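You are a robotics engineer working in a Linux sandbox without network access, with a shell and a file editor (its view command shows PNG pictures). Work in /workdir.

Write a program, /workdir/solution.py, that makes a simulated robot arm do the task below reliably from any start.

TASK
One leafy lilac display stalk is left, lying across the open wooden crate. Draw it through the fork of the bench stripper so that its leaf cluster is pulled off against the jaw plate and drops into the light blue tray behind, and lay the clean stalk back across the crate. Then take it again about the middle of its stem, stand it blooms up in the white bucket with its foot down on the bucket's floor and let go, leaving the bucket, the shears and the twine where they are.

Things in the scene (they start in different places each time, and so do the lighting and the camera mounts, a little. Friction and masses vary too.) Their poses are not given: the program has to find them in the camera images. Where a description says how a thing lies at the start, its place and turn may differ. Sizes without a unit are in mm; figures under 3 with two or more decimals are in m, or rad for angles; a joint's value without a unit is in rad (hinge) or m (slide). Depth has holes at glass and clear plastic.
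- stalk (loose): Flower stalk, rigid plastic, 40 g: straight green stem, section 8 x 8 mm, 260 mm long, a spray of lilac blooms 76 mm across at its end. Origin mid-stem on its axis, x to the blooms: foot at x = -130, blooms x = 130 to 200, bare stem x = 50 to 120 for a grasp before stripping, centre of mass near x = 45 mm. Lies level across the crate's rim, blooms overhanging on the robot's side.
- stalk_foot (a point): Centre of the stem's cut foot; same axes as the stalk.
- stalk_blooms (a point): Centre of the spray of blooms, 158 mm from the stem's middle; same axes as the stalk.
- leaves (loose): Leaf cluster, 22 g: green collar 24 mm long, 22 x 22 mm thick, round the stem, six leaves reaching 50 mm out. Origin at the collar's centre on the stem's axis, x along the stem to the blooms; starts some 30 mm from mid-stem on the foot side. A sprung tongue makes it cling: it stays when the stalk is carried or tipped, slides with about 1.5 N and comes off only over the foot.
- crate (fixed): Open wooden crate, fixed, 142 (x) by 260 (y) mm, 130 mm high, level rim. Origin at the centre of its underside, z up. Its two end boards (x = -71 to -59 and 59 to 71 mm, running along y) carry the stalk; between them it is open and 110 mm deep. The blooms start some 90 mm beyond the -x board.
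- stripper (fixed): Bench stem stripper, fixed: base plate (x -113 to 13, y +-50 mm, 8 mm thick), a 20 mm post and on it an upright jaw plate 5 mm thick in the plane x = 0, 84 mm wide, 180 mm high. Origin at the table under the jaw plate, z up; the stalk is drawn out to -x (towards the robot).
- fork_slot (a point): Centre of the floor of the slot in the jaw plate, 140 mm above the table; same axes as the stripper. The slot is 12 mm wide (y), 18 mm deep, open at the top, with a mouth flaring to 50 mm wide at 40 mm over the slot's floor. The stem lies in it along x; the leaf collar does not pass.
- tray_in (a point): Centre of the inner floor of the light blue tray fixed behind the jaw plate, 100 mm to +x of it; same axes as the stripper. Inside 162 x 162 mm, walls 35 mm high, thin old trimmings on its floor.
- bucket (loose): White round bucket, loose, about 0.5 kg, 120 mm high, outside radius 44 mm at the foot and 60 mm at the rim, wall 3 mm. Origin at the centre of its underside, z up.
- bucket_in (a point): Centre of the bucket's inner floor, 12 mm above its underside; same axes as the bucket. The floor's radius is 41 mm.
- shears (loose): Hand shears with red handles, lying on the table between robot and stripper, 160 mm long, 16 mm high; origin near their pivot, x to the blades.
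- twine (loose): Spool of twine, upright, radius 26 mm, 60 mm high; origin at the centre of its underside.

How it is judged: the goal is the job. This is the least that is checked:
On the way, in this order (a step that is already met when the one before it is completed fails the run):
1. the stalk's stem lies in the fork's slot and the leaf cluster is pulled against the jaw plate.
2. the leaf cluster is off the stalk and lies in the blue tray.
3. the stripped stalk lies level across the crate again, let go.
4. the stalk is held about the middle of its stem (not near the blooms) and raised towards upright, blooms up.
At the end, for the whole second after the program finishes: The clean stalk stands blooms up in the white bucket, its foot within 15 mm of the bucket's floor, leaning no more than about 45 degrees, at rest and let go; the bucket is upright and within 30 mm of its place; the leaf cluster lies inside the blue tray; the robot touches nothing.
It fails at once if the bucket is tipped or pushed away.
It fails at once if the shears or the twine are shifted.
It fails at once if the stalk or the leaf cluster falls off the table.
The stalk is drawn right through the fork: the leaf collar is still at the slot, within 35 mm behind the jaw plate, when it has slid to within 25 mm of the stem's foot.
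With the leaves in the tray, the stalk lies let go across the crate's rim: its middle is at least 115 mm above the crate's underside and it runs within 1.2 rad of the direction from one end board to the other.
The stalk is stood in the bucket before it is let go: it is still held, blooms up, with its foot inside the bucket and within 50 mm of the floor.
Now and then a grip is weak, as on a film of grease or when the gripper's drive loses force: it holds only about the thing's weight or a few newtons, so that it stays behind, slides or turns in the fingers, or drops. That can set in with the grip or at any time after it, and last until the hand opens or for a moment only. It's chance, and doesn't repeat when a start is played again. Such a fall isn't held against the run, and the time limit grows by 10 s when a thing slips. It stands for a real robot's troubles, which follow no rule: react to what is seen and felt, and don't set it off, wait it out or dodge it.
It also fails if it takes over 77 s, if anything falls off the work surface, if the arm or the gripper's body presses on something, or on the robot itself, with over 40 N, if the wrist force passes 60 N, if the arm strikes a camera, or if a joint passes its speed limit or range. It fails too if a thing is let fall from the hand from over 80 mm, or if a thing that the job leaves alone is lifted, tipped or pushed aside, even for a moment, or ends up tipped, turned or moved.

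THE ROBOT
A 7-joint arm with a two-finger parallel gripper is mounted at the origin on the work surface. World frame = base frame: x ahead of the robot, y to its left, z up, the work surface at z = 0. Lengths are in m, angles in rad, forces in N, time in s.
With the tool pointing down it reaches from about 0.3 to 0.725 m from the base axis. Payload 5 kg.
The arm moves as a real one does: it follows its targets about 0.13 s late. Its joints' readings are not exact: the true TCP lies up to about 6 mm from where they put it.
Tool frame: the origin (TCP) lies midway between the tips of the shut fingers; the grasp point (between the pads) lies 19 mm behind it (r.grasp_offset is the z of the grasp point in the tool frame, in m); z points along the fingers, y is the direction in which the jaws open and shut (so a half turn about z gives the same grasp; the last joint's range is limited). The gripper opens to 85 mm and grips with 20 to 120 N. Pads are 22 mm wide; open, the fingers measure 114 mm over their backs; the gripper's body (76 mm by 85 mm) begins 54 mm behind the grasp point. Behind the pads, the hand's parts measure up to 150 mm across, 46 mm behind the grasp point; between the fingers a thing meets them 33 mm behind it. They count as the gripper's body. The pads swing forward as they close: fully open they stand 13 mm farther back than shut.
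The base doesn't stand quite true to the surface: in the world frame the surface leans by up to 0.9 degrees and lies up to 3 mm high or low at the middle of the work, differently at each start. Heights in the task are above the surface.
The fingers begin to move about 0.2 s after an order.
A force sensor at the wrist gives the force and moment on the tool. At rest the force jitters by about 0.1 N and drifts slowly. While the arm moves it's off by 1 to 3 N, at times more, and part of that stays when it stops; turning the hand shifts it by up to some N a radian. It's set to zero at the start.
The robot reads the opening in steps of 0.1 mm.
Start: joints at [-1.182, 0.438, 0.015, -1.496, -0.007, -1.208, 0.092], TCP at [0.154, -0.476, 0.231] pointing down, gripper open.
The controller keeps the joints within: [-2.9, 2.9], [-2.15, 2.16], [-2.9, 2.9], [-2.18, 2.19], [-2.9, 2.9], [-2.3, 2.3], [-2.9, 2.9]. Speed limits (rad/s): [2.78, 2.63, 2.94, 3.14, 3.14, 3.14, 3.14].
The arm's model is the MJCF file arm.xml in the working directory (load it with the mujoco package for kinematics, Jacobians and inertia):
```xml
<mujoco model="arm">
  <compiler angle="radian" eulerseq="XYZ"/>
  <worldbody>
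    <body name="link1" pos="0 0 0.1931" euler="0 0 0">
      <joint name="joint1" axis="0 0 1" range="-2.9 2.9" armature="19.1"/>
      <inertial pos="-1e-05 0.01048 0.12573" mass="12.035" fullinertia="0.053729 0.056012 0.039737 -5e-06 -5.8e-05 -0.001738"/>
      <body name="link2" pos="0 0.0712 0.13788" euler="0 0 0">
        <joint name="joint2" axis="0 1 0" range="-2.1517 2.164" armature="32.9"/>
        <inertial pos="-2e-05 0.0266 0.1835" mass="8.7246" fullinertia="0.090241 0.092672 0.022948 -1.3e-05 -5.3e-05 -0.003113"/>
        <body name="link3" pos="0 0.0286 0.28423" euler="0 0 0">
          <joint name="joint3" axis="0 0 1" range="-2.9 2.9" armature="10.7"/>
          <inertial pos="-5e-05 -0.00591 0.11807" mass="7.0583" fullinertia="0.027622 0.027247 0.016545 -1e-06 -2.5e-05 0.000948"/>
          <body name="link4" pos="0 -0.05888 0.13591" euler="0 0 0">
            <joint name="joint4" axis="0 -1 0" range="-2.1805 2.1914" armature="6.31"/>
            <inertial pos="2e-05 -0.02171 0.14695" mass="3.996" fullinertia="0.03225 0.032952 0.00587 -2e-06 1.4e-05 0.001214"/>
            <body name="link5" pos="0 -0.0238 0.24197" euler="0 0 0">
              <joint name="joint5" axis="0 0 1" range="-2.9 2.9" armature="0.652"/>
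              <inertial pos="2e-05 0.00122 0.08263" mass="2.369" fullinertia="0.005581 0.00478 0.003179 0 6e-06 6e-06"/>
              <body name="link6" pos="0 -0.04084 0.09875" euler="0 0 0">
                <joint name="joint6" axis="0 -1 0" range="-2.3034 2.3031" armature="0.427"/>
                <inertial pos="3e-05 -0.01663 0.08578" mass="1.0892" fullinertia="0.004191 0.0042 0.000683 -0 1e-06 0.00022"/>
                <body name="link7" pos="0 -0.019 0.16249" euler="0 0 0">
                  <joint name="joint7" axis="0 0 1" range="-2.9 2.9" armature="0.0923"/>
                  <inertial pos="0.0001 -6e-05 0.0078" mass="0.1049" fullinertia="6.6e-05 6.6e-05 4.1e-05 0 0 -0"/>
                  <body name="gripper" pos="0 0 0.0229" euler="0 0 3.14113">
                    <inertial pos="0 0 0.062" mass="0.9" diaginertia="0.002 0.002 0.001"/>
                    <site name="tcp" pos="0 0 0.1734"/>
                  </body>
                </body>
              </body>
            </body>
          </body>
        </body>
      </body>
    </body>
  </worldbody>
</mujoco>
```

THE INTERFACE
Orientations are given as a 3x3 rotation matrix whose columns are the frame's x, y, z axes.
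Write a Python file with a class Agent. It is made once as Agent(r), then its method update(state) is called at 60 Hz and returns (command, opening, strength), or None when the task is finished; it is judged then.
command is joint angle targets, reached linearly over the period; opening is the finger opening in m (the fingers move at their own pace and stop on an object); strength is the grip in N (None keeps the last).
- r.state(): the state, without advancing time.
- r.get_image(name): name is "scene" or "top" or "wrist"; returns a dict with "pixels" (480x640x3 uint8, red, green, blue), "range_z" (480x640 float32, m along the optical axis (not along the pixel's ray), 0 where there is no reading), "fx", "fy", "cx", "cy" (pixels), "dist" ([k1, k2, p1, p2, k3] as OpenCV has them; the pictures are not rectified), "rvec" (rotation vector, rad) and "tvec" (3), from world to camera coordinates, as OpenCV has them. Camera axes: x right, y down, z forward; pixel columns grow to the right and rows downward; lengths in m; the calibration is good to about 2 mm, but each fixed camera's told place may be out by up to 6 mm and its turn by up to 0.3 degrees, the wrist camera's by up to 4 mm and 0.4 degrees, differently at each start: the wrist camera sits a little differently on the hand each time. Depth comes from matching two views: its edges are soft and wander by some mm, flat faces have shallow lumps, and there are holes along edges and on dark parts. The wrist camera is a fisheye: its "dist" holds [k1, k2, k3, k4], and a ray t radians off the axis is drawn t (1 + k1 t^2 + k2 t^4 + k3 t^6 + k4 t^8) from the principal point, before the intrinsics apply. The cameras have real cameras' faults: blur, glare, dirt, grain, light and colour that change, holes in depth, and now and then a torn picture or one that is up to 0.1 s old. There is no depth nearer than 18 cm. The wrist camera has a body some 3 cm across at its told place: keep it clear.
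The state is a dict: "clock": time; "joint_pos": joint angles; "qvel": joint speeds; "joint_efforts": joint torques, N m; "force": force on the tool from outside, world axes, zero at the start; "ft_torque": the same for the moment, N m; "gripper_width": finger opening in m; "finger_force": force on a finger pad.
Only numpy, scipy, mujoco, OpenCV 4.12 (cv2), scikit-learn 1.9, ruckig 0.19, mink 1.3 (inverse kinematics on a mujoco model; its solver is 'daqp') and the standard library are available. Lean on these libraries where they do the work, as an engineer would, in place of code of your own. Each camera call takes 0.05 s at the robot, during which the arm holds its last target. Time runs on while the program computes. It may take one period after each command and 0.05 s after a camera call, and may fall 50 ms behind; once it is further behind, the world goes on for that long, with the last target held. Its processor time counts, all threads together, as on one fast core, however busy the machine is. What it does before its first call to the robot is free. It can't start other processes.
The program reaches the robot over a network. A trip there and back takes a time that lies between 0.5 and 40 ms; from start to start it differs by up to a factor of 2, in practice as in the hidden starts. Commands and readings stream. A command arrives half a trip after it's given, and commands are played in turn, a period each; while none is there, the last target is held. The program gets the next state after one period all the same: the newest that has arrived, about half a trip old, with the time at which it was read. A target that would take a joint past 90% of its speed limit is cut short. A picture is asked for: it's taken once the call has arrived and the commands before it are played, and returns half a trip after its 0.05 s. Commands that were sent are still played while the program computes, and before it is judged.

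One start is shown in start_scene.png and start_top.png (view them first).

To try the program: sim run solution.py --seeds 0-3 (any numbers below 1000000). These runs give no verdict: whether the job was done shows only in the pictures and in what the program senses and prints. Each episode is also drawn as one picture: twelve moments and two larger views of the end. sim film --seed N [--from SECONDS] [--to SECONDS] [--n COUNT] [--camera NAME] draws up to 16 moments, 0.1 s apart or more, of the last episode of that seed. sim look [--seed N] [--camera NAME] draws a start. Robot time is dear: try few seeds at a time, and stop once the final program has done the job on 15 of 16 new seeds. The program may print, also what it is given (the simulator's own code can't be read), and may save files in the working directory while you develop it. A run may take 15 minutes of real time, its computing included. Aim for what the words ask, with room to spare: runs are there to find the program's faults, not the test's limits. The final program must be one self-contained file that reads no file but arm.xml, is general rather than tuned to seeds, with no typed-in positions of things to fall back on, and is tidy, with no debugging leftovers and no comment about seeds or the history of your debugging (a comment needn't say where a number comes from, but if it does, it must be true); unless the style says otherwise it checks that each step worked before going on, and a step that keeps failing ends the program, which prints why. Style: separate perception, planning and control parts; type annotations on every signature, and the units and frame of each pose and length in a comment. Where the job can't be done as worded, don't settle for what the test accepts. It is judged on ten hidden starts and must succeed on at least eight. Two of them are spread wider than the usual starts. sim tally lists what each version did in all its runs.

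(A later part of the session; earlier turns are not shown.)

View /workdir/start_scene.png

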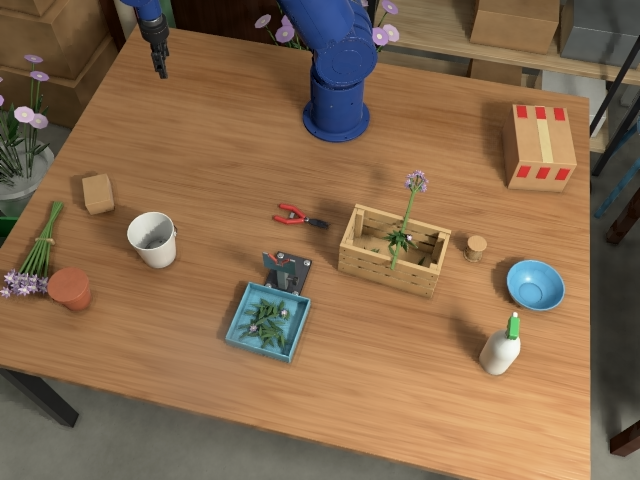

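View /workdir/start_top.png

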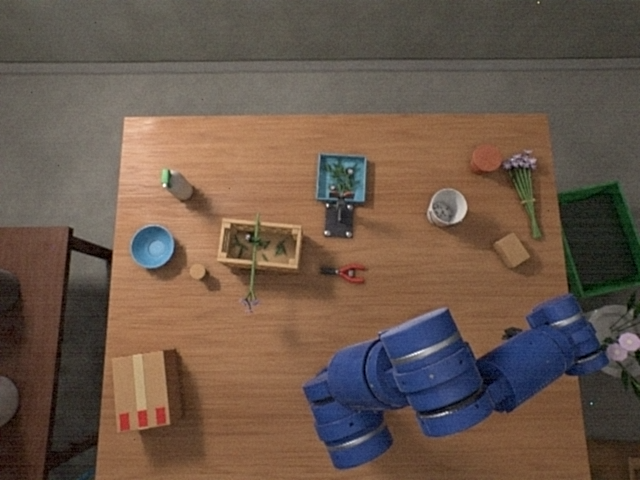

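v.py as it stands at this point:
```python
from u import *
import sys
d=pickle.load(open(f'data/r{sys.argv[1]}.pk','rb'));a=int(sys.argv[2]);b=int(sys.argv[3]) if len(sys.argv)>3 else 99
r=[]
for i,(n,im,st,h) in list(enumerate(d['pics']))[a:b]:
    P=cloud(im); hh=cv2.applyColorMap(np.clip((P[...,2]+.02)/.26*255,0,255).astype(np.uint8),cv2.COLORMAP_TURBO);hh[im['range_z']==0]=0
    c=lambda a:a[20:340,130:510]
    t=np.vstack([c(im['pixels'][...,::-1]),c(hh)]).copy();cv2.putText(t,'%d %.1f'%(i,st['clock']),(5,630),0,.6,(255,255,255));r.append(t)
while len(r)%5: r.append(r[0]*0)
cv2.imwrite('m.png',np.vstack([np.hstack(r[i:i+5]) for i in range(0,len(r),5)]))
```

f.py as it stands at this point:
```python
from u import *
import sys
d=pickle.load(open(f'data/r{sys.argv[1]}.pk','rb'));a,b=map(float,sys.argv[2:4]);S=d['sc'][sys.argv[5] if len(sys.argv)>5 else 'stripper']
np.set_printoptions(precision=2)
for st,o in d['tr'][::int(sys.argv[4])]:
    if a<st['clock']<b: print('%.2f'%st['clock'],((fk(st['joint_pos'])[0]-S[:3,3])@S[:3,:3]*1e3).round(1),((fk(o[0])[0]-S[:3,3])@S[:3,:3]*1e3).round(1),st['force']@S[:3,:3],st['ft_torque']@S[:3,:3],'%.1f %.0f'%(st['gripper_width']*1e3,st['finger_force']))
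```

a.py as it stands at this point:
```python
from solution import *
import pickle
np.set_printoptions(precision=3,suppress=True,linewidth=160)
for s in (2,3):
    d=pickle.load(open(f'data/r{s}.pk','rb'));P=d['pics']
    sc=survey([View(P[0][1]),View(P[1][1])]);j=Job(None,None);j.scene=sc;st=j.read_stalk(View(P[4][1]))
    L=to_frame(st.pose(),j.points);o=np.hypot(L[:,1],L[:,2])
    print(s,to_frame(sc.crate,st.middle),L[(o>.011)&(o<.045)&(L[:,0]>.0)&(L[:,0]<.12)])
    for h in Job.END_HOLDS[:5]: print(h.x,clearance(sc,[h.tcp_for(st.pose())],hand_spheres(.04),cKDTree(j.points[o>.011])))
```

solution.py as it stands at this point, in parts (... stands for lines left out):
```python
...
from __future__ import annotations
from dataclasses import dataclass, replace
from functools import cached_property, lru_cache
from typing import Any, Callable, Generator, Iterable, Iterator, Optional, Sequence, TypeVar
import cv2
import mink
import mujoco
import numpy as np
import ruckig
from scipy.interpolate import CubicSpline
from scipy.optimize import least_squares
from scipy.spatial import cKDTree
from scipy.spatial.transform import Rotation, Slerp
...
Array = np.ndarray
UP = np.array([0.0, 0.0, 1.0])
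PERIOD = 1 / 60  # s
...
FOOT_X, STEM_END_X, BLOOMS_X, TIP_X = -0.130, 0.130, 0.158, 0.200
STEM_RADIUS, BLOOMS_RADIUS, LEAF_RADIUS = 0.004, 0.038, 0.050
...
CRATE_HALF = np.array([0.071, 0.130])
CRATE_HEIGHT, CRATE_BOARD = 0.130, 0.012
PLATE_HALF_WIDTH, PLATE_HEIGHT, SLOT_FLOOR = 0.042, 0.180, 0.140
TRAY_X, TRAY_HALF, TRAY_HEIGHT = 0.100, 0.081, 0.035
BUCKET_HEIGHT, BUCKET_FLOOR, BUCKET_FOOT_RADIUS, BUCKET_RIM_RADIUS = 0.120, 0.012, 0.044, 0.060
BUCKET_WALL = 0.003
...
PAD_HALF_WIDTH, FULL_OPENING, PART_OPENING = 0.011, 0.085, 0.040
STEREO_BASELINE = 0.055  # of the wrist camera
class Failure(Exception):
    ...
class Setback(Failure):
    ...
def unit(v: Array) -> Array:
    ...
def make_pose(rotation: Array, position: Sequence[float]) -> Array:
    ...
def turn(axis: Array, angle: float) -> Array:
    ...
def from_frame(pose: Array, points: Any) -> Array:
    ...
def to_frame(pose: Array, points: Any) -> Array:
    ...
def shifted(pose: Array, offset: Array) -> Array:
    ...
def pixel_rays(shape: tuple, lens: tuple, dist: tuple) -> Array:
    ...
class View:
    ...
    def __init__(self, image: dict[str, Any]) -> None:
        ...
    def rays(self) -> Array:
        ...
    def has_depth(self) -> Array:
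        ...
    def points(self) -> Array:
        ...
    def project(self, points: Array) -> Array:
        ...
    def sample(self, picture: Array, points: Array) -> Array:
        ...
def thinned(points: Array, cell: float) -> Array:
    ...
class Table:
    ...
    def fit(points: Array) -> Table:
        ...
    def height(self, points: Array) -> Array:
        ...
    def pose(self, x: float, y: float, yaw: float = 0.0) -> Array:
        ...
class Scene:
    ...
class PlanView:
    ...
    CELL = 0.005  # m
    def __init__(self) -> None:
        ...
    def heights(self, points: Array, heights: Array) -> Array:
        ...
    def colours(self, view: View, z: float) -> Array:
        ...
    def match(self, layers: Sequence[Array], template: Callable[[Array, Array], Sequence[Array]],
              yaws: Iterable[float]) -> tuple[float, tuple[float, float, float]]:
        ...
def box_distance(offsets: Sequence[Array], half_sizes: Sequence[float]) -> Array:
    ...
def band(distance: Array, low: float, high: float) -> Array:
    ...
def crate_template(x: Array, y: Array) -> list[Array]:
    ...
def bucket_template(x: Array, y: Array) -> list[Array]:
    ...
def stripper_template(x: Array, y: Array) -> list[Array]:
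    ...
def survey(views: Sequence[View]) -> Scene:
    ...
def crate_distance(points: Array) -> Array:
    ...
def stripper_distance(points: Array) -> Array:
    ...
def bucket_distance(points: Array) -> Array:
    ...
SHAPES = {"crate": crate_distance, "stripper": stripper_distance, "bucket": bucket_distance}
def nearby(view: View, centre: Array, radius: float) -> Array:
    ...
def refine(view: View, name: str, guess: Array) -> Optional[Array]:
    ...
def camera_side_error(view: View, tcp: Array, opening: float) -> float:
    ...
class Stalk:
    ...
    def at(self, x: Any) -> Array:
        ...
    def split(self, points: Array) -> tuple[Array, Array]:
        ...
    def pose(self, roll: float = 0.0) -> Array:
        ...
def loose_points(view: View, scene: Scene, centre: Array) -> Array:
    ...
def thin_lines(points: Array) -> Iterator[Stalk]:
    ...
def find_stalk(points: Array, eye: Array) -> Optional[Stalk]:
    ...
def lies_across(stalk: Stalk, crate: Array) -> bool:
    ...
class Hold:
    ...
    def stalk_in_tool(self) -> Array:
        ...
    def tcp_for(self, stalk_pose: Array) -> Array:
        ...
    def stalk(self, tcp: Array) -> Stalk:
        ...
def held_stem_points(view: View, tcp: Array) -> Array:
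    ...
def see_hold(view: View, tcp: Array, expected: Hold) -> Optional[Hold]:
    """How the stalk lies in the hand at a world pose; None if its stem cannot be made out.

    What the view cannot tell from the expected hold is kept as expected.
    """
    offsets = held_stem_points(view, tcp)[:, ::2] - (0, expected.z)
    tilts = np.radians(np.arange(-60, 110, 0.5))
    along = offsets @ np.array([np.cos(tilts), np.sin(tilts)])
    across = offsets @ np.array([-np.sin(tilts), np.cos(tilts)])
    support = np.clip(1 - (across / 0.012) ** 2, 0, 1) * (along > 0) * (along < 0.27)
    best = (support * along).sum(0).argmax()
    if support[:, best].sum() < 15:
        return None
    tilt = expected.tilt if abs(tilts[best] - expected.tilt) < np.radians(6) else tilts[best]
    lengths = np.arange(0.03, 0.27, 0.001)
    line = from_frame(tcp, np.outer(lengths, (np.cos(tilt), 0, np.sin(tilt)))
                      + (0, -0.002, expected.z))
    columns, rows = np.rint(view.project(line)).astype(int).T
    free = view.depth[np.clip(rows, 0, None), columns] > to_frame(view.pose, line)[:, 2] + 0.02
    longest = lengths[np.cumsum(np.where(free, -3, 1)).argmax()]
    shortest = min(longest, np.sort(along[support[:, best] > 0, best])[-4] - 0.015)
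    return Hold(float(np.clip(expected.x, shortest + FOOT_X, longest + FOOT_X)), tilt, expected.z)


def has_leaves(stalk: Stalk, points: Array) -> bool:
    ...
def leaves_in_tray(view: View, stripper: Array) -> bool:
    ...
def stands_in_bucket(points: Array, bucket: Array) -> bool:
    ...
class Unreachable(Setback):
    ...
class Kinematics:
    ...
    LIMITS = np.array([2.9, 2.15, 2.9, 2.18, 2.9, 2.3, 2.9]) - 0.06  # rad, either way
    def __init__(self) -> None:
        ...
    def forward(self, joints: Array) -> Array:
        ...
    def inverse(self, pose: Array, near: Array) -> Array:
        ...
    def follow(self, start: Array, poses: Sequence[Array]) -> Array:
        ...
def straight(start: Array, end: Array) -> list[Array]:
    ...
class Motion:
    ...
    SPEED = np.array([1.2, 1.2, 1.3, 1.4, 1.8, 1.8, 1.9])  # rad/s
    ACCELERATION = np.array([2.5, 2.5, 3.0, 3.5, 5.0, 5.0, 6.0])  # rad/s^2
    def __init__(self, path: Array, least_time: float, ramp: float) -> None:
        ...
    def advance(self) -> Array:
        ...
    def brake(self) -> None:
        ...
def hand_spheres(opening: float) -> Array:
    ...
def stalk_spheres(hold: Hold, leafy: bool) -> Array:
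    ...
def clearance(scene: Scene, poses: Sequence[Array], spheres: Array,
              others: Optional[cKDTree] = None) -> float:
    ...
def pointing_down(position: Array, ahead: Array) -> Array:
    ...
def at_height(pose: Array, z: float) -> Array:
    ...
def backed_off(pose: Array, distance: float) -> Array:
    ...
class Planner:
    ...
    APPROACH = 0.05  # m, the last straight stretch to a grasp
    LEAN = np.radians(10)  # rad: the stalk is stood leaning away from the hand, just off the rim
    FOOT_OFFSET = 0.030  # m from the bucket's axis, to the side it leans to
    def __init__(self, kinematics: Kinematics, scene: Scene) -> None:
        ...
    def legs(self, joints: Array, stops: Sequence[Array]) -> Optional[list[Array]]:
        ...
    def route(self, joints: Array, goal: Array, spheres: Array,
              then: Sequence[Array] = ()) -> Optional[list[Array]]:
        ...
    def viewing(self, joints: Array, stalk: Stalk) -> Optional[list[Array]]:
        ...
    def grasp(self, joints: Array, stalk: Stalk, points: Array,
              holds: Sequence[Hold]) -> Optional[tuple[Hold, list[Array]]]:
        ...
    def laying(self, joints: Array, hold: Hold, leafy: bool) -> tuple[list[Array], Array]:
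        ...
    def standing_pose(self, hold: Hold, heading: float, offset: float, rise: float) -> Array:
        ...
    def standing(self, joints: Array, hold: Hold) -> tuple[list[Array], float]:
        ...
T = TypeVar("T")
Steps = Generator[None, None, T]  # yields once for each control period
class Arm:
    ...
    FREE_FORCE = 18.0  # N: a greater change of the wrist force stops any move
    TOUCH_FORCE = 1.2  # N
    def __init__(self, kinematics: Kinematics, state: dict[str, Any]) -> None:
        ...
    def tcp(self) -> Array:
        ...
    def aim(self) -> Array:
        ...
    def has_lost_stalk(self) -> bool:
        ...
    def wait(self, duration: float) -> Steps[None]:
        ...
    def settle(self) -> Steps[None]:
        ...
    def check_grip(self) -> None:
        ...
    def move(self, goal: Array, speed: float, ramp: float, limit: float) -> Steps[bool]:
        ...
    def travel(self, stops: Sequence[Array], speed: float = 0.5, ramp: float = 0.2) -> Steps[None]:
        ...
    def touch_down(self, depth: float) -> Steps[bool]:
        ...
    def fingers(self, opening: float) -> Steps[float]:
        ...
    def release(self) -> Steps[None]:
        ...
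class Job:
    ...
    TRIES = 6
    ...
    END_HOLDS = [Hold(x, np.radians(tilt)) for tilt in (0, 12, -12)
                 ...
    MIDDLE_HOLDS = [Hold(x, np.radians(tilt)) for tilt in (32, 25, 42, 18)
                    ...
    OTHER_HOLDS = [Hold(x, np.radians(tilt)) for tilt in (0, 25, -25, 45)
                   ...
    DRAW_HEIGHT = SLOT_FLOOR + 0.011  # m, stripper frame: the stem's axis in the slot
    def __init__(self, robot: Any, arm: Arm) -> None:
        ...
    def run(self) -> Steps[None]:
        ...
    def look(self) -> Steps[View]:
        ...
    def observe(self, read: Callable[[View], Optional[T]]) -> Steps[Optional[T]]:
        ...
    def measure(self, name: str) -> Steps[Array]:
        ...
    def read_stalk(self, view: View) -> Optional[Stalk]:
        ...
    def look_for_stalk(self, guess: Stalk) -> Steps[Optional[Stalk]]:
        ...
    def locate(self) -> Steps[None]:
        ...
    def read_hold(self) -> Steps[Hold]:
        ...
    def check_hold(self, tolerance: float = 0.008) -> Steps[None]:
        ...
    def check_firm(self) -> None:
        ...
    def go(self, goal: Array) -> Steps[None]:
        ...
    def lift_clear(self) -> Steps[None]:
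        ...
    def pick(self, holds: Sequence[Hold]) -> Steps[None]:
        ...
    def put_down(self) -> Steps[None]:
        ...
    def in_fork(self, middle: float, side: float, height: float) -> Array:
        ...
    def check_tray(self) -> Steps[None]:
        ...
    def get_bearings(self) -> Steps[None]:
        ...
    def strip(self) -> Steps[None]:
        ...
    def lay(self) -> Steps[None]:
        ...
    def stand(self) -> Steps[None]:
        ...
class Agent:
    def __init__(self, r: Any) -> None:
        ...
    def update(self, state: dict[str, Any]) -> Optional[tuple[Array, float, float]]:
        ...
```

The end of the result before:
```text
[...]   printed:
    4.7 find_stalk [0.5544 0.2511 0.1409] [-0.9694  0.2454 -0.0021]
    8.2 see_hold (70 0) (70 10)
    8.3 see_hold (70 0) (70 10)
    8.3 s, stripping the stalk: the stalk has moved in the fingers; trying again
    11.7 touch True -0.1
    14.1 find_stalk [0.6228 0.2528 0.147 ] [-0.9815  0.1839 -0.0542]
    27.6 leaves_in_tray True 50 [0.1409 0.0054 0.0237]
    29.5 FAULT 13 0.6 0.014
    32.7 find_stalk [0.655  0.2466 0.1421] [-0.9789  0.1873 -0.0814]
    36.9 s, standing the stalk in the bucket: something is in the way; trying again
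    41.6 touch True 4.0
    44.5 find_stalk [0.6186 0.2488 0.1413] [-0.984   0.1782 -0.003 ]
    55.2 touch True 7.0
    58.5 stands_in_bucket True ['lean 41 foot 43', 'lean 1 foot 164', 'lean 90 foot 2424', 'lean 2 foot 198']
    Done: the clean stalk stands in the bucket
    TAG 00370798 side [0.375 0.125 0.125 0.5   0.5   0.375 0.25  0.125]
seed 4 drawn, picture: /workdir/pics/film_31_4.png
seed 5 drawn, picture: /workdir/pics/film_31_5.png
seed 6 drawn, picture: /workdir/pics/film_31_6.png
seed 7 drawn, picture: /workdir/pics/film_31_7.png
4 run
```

```bash
cd /workdir; python3 v.py 6 15 22; sim film --seed 6 --from 29.8 --to 41 --n 16 --camera scene;  cp pics/$(ls -t pics | head -1) p.png; sim film --seed 4 --from 8.3 --to 23 --n 16 --camera scene;  cp pics/$(ls -t pics | head -1) p2.png; python3 f.py 6 39 41.2 6 crate; echo; python3 f.py 7 6.5 8.4 12 crate; echo;python3 f.py 7 10.8 12 6 crate; echo; python3 f.py 7 29.4 31 8 crate; echo; python3 f.py 7 35.6 37.5 6 crate
```

View /workdir/m.png

View /workdir/p.png

View /workdir/p2.png

```text
picture: /workdir/pics/part_3_6.png
picture: /workdir/pics/part_4_4.png
39.03 [ 22.2   5.2 262.2] [ 20.7   0.4 248.3] [-3.4   0.06 -0.29] [-0.01  0.09 -0.09] 8.0 0
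39.13 [ 21.6   4.8 251.1] [ 20.7   0.3 236.3] [-3.69 -0.16  0.45] [-0.03  0.09 -0.07] 8.0 0
39.23 [ 21.3   4.5 239.3] [ 20.7   0.3 224.3] [-2.53 -0.69  0.35] [-0.02  0.1  -0.08] 8.0 0
39.33 [ 21.1   4.4 227.2] [ 20.6   0.3 212.3] [-2.87 -0.55  0.1 ] [-0.03  0.1  -0.08] 8.0 0
39.43 [ 21.2   4.7 215.8] [ 20.5   0.3 200.3] [-3.43 -0.74 -0.34] [-0.02  0.1  -0.08] 8.0 0
39.53 [ 21.5   4.9 205.3] [ 20.5   0.2 188.3] [-2.6  -0.59  0.18] [-0.04  0.07 -0.07] 8.0 0
39.63 [ 21.8   4.9 195.7] [ 20.4   0.2 176.3] [-3.27 -0.89 -0.01] [-0.03  0.1  -0.07] 8.0 0
39.73 [ 22.3   4.7 186.2] [ 20.4   0.2 164.3] [-3.57 -1.08 -0.45] [-0.03  0.09 -0.08] 8.0 0
39.83 [ 22.4   4.6 174.8] [ 20.3   0.2 152.3] [-3.86 -0.85  0.73] [-0.02  0.09 -0.05] 8.0 0
39.93 [ 22.3   4.  162.3] [ 20.3   0.1 140.8] [-2.55 -0.52 -0.15] [-0.02  0.09 -0.08] 8.0 0
40.03 [ 21.2   2.4 149.7] [ 20.2   0.1 131.8] [-2.19 -0.96  0.44] [-0.04  0.09 -0.06] 8.0 0
40.13 [ 20.2   1.2 138.3] [ 20.2   0.1 125.7] [-2.86 -1.29  0.72] [-0.04  0.08 -0.07] 8.0 0
40.23 [ 19.9   0.9 129.8] [ 20.2   0.1 122.6] [-2.81 -0.94  0.08] [-0.02  0.07 -0.08] 8.0 0
40.33 [ 20.    0.5 125.3] [ 20.2   0.1 122.1] [-6.89  2.19 49.85] [ 1.2   0.92 -0.03] 8.0 25
40.43 [ 20.2  -0.3 125.3] [ 20.2   0.1 123.7] [-12.7    3.95  43.66] [1.43 1.99 0.03] 8.1 21
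40.53 [ 20.2  -0.7 125.3] [ 20.2   0.1 128.3] [-12.36   2.78  40.56] [1.18 1.91 0.02] 8.1 20
40.63 [ 20.2  -0.7 125.3] [ 20.2   0.1 131.8] [-12.47   2.9   40.52] [1.17 1.91 0.02] 8.1 20
40.73 [ 20.   -0.6 125.5] [ 20.2   0.1 131.8] [-4.98  2.19 28.18] [ 0.9   0.46 -0.07] 8.1 14
40.83 [ 19.9  -0.5 125.9] [ 20.2   0.1 131.8] [-1.64  1.97 13.46] [ 0.67 -0.16 -0.09] 8.1 6
40.93 [ 19.8  -0.5 125.8] [ 20.2   0.1 131.8] [-3.01 -2.13  5.37] [-0.15  0.09 -0.06] 21.3 3
41.03 [ 18.9  -0.1 125.7] [ 20.2   0.1 131.8] [-3.07 -0.49 -0.37] [ 0.    0.11 -0.06] 36.3 0
41.13 [ 18.2   0.1 126.1] [ 20.2   0.1 131.8] [-3.02 -0.81 -0.42] [-0.01  0.1  -0.07] 40.0 0

6.62 [-100.6  -10.1  119.3] [-100.8  -10.2  119.3] [-1.61  0.46  0.24] [0.03 0.04 0.02] 34.1 0
6.82 [-100.6  -10.1  119.3] [-100.8  -10.2  119.3] [-1.45  1.3   2.33] [0.13 0.01 0.04] 6.4 59
7.02 [-100.6  -10.1  119.3] [-100.8  -10.2  120.6] [-1.46  1.12  2.13] [ 0.09 -0.02  0.05] 6.4 59
7.22 [-100.6  -10.1  119.3] [-100.7   -9.8  139.9] [-0.11  1.78  1.85] [ 0.14 -0.17  0.03] 6.4 59
7.42 [-102.6  -13.1  138.5] [-100.5   -8.9  180.3] [-2.1   0.13 -1.71] [0.05 0.06 0.01] 6.3 58
7.62 [-99.9 -11.  181.6] [-100.3   -8.1  213.9] [-1.16  1.39 -0.54] [0.03 0.08 0.01] 6.2 60
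7.82 [-98.7  -9.3 213.3] [-100.2   -7.9  223.5] [-0.92  1.05 -0.57] [0.02 0.08 0.02] 6.2 60
8.02 [-99.9  -8.6 221.7] [-100.2   -7.9  223.6] [-1.72  0.62 -0.25] [0.04 0.06 0.02] 6.2 60
8.30 [-100.4   -8.4  222.3] [-100.2   -7.9  223.6] [-1.64  0.46 -1.17] [0.04 0.09 0.01] 6.2 60

10.83 [-35.8  -3.3 146.5] [-34.8  -1.8 131. ] [-3.52  1.06  7.42] [ 0.08 -0.5   0.06] 6.2 61
10.93 [-35.3  -2.5 136.5] [-34.6  -1.4 125.9] [-0.75  1.01 -0.54] [ 0.04 -0.08  0.03] 6.2 61
11.03 [-35.1  -2.2 128.9] [-34.4  -1.2 123.8] [-0.14  0.89 -0.19] [ 0.02 -0.09  0.02] 6.2 61
11.13 [-34.9  -1.7 124.7] [-34.4  -1.2 123.6] [-1.03  0.69 -0.55] [ 0.02 -0.1   0.01] 6.2 61
11.23 [-34.6  -1.6 123.7] [-34.4  -1.2 123.6] [-3.59 -0.24  6.7 ] [-0.16  0.39  0.  ] 6.2 61
11.33 [-34.4  -1.3 123.8] [-34.4  -1.2 123.5] [-3.   -0.44  5.06] [-0.15  0.38  0.01] 6.2 61
11.43 [-34.3  -1.3 123.8] [-34.4  -1.2 123.2] [-3.01 -0.33  4.41] [-0.11  0.41  0.01] 6.2 61
11.53 [-34.2  -1.1 123.9] [-34.4  -1.3 122.5] [-3.04 -0.3   4.13] [-0.13  0.4   0.01] 6.2 61
11.63 [-34.1  -1.  123.7] [-34.4  -1.2 123.6] [-3.27 -0.59 11.74] [-0.22  0.26 -0.02] 6.2 62
11.73 [-34.   -1.  123.7] [-34.4  -1.2 123.6] [-5.17  1.14 13.36] [0.1  0.54 0.03] 6.2 62
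11.83 [-34.   -1.  123.7] [-34.4  -1.2 123.6] [-4.99  1.33 13.28] [0.1  0.53 0.02] 6.2 62
11.93 [-34.1  -1.  123.5] [-34.4  -1.2 123.6] [-1.51  0.88  0.23] [0.02 0.18 0.03] 12.1 0

29.53 [-36.6  -0.3 203.6] [-36.4  -0.5 203.4] [-1.59  0.69 -0.56] [0.04 0.06 0.  ] 6.2 60
29.67 [-36.4  -0.1 203.5] [-36.5  -0.7 199.3] [-2.    0.26 -0.51] [0.02 0.08 0.02] 6.2 60
29.80 [-34.2   1.3 202.8] [-36.5  -1.2 189.8] [-1.82  0.67  0.32] [0.03 0.03 0.02] 14.0 0
29.93 [-33.9   0.4 195.2] [-36.6  -2.  175.4] [-1.52  0.77  0.4 ] [0.02 0.06 0.03] 14.0 0
30.07 [-35.8  -1.3 180.4] [-36.7  -2.9 159.4] [-1.6   1.35 -0.11] [0.01 0.08 0.03] 14.0 0
30.20 [-36.5  -2.4 164.1] [-36.8  -3.7 143.7] [-1.57  0.53 -0.11] [0.01 0.06 0.03] 14.0 0
30.33 [-39.   -3.5 148.7] [-36.8  -4.  138.6] [-41.09   7.01  48.01] [ 1.14  7.92 -0.01] 10.5 21
30.47 [-38.7  -4.3 137.3] [-36.7  -3.2 153.4] [-2.12 -0.44 -1.13] [-0.05  0.07  0.02] 0.0 0
30.60 [-40.1  -5.5 140.2] [-36.6  -2.5 165.4] [-1.65  0.5  -1.43] [-0.    0.06  0.02] 0.0 0
30.73 [-37.2  -2.8 157.2] [-36.6  -2.5 165.4] [-1.93  0.62  1.11] [0.04 0.03 0.02] 0.0 0
30.87 [-35.5  -2.1 165.7] [-36.6  -2.5 165.4] [-1.61  0.23  0.37] [0.04 0.08 0.02] 5.9 0

35.64 [ 52.5  -0.4 127.9] [ 52.4   0.4 128.1] [-2.48  0.53 -0.27] [0.04 0.47 0.04] 40.0 0
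35.74 [ 52.5  -0.1 127.8] [ 52.4   0.4 128.1] [-2.69  0.49 -0.69] [-0.    0.46  0.03] 29.2 0
35.84 [ 52.4   0.  127.8] [ 52.4   0.4 128.1] [-2.43  0.58 -0.49] [0.02 0.48 0.03] 14.2 0
35.94 [ 52.5   0.1 127.9] [ 52.4   0.4 128.1] [-5.89  1.25  3.85] [ 0.11  0.51 -0.03] 5.9 59
36.04 [ 52.5   0.2 127.9] [ 52.4   0.4 128.2] [-7.41  0.33  3.5 ] [-0.03  0.76 -0.14] 5.9 59
36.14 [ 52.5   0.2 127.9] [ 52.4   0.4 130.9] [-7.54  0.24  3.63] [-0.06  0.8  -0.15] 5.9 59
36.24 [ 52.5   0.4 127.9] [ 52.5   0.6 139.5] [-4.33 -1.67  4.45] [-0.27  0.19 -0.26] 5.9 59
36.34 [ 52.    1.7 129.1] [ 52.5   0.7 141.6] [ 9.98 -1.98 -6.55] [-0.41 -0.99 -0.26] 5.9 58
36.44 [ 51.5   2.3 135.3] [ 52.4   0.5 131.9] [-4.09 -2.8  -6.52] [-0.44  0.98 -0.35] 5.8 60
36.54 [ 52.    4.7 137.9] [ 52.4   0.4 128.4] [-2.14  0.32 -0.07] [-0.    0.47  0.01] 5.8 61
36.64 [ 52.9   7.6 135.4] [ 52.4   0.4 128.2] [-7.86  0.71  0.45] [-0.    1.38 -0.02] 5.8 61
36.74 [ 53.2   6.  131.4] [ 52.4   0.4 128.2] [-10.16   1.3    0.52] [ 0.18  1.88 -0.05] 5.8 62
36.84 [ 53.2   5.4 130.2] [ 52.4   0.4 128.2] [-10.77   0.99   0.61] [ 0.06  1.95 -0.07] 5.8 62
36.94 [ 53.3   5.5 130.2] [ 52.4   0.4 128.4] [-11.53   0.76   0.62] [ 0.04  2.1  -0.07] 5.8 62
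37.04 [ 53.2   5.5 130.2] [ 52.4   0.5 132. ] [-11.52   0.63   0.44] [ 0.03  2.09 -0.09] 5.8 62
37.14 [ 53.3   5.5 130.2] [ 52.5   0.7 141.6] [-11.19   1.18   0.61] [ 0.13  2.04 -0.08] 5.8 62
37.24 [ 52.3   3.  130.5] [ 52.6   1.  157.5] [ 2.45  2.58 -1.25] [ 0.31 -0.21  0.06] 5.8 61
37.34 [ 51.9  -1.4 139. ] [ 52.7   1.5 177.5] [-1.87  0.9  -1.35] [-0.    0.54  0.01] 5.8 61
37.44 [ 51.8   0.4 155.9] [ 52.8   1.9 197.1] [-3.75  0.78 -1.72] [0.02 0.5  0.04] 5.8 61
```

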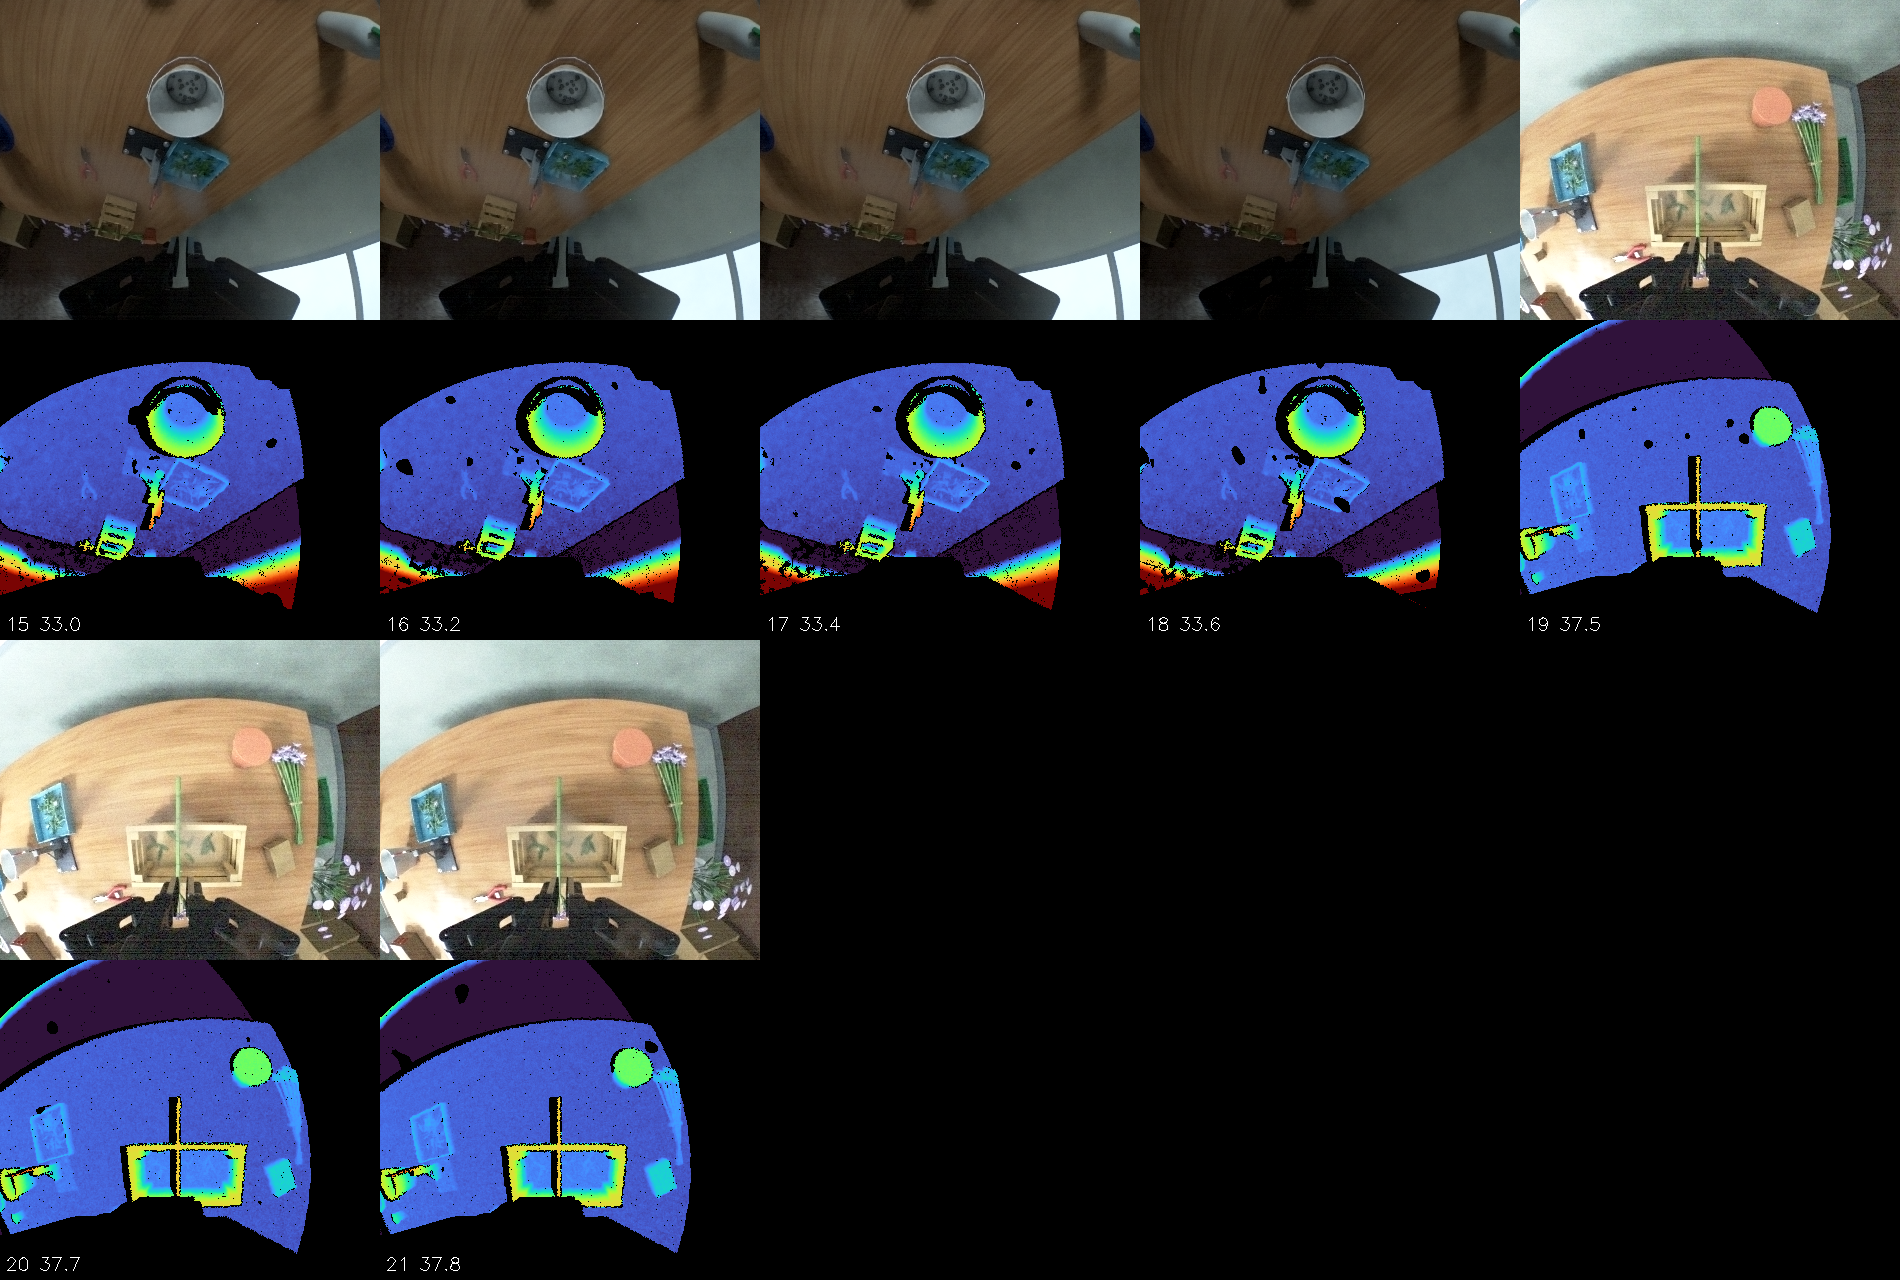

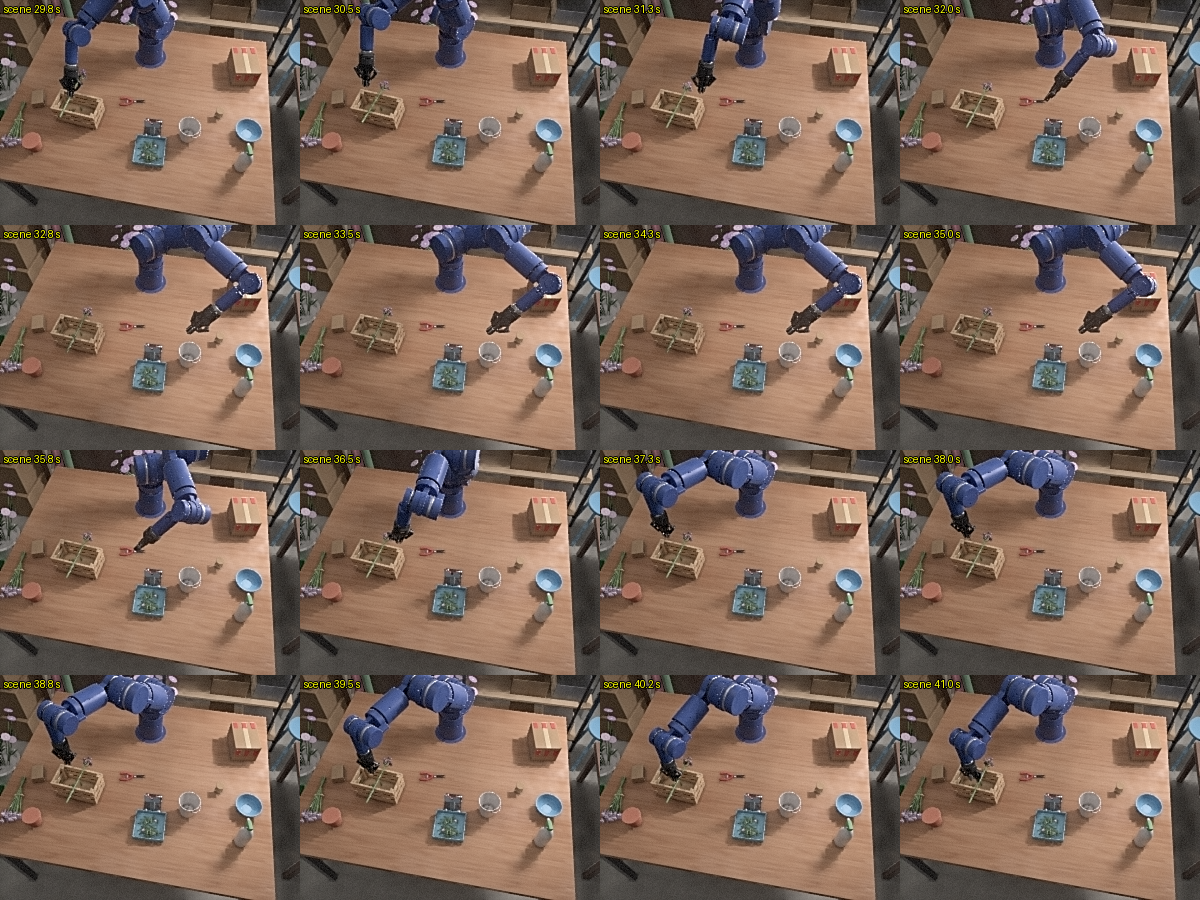

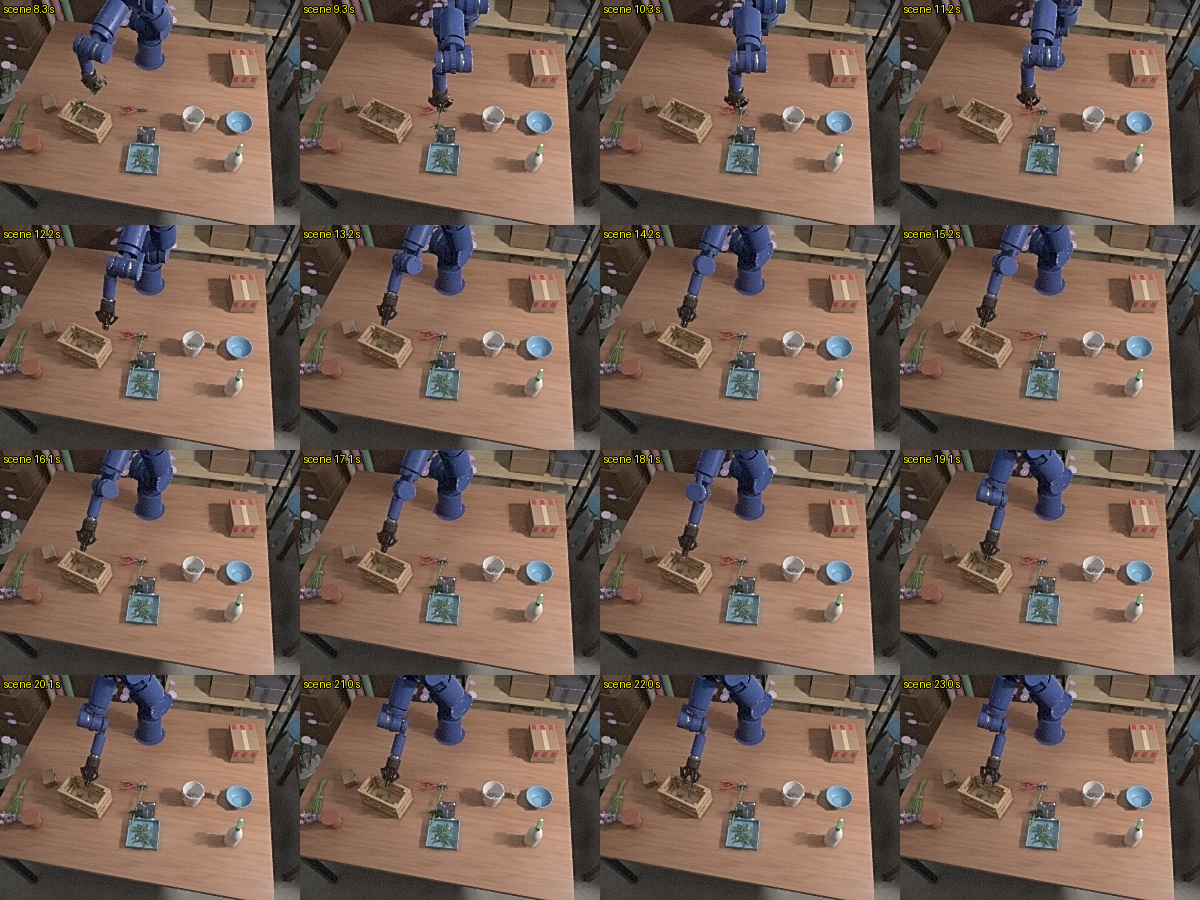

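```bash
cd /workdir; cat > a.py <<'E'
import pickle
src=open('solution.py').read().replace("    return Hold(float(np.clip(","    print('%.0f:%+.1f/%+.0f'%(np.degrees(expected.tilt),np.degrees(tilts[best]-expected.tilt),(longest+FOOT_X-expected.x)*1e3),end='  ')\n    return Hold(float(np.clip(")
exec(src);k=Kinematics()
for s,e in ((0,3),(1,-1.1),(2,2.2),(3,1.3),(6,2.5),(7,.3)):
    d=pickle.load(open(f'data/r{s}.pk','rb'))
    for n,im,st,h in d['pics']:
        if h:
            v=View(im);T=k.forward(st['joint_pos']);v.pose=shifted(v.pose,-e*1e-3*T[:3,1]);see_hold(v,T,Hold(**h))
    print()
E
python3 a.py; python3 v.py 7 4 9
```

View /workdir/m.png

```text
0:+0.0/+1  0:-1.0/+5  0:-1.5/+5  0:-1.0/+6  0:-1.0/+5  0:-1.5/+5  0:-1.5/+5  0:-1.5/+7  0:-1.5/+6  32:-0.5/+17  32:-1.0/+7  32:-0.5/+7  
0:+0.0/+1  0:+0.0/+1  0:+0.5/+0  0:+2.0/-7  0:+2.5/+1  0:+2.5/+1  0:+2.0/+1  0:+2.5/+0  32:+0.5/-1  32:+0.5/+1  32:+0.5/-1  
0:+0.0/-1  0:+0.0/+0  0:+0.0/+2  0:+0.5/+0  0:+0.0/+0  0:+0.5/-1  0:+0.5/+1  0:+0.5/+1  32:+0.5/+3  32:+0.0/+4  32:+0.5/+3  
0:+0.0/+5  0:+0.0/+5  0:-0.5/+4  0:+0.0/+4  0:+0.0/+2  0:+0.0/+2  0:+0.0/+3  0:+0.0/+2  32:+28.0/+42  
0:+0.0/-3  0:+0.0/-1  0:+0.0/+2  0:+0.0/+3  0:+0.0/+2  0:+0.0/+2  0:+0.0/+1  0:+0.0/+2  32:+0.0/+1  32:+0.0/-1  32:+0.0/+1  32:+0.0/-1  
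0:+10.5/+3  0:+10.5/+3  10:+0.0/+5  10:+0.0/+3  10:-0.5/+7  0:-0.5/+4  0:-0.5/+2  0:-0.5/+4  0:+0.0/+2  0:+0.0/+2  0:-0.5/+1  0:-0.5/+1  0:+0.0/+0  32:+0.0/+5  32:+0.5/+13  32:+0.5/+9  32:+0.5/+7  32:+0.0/+5  32:+0.0/+3
```

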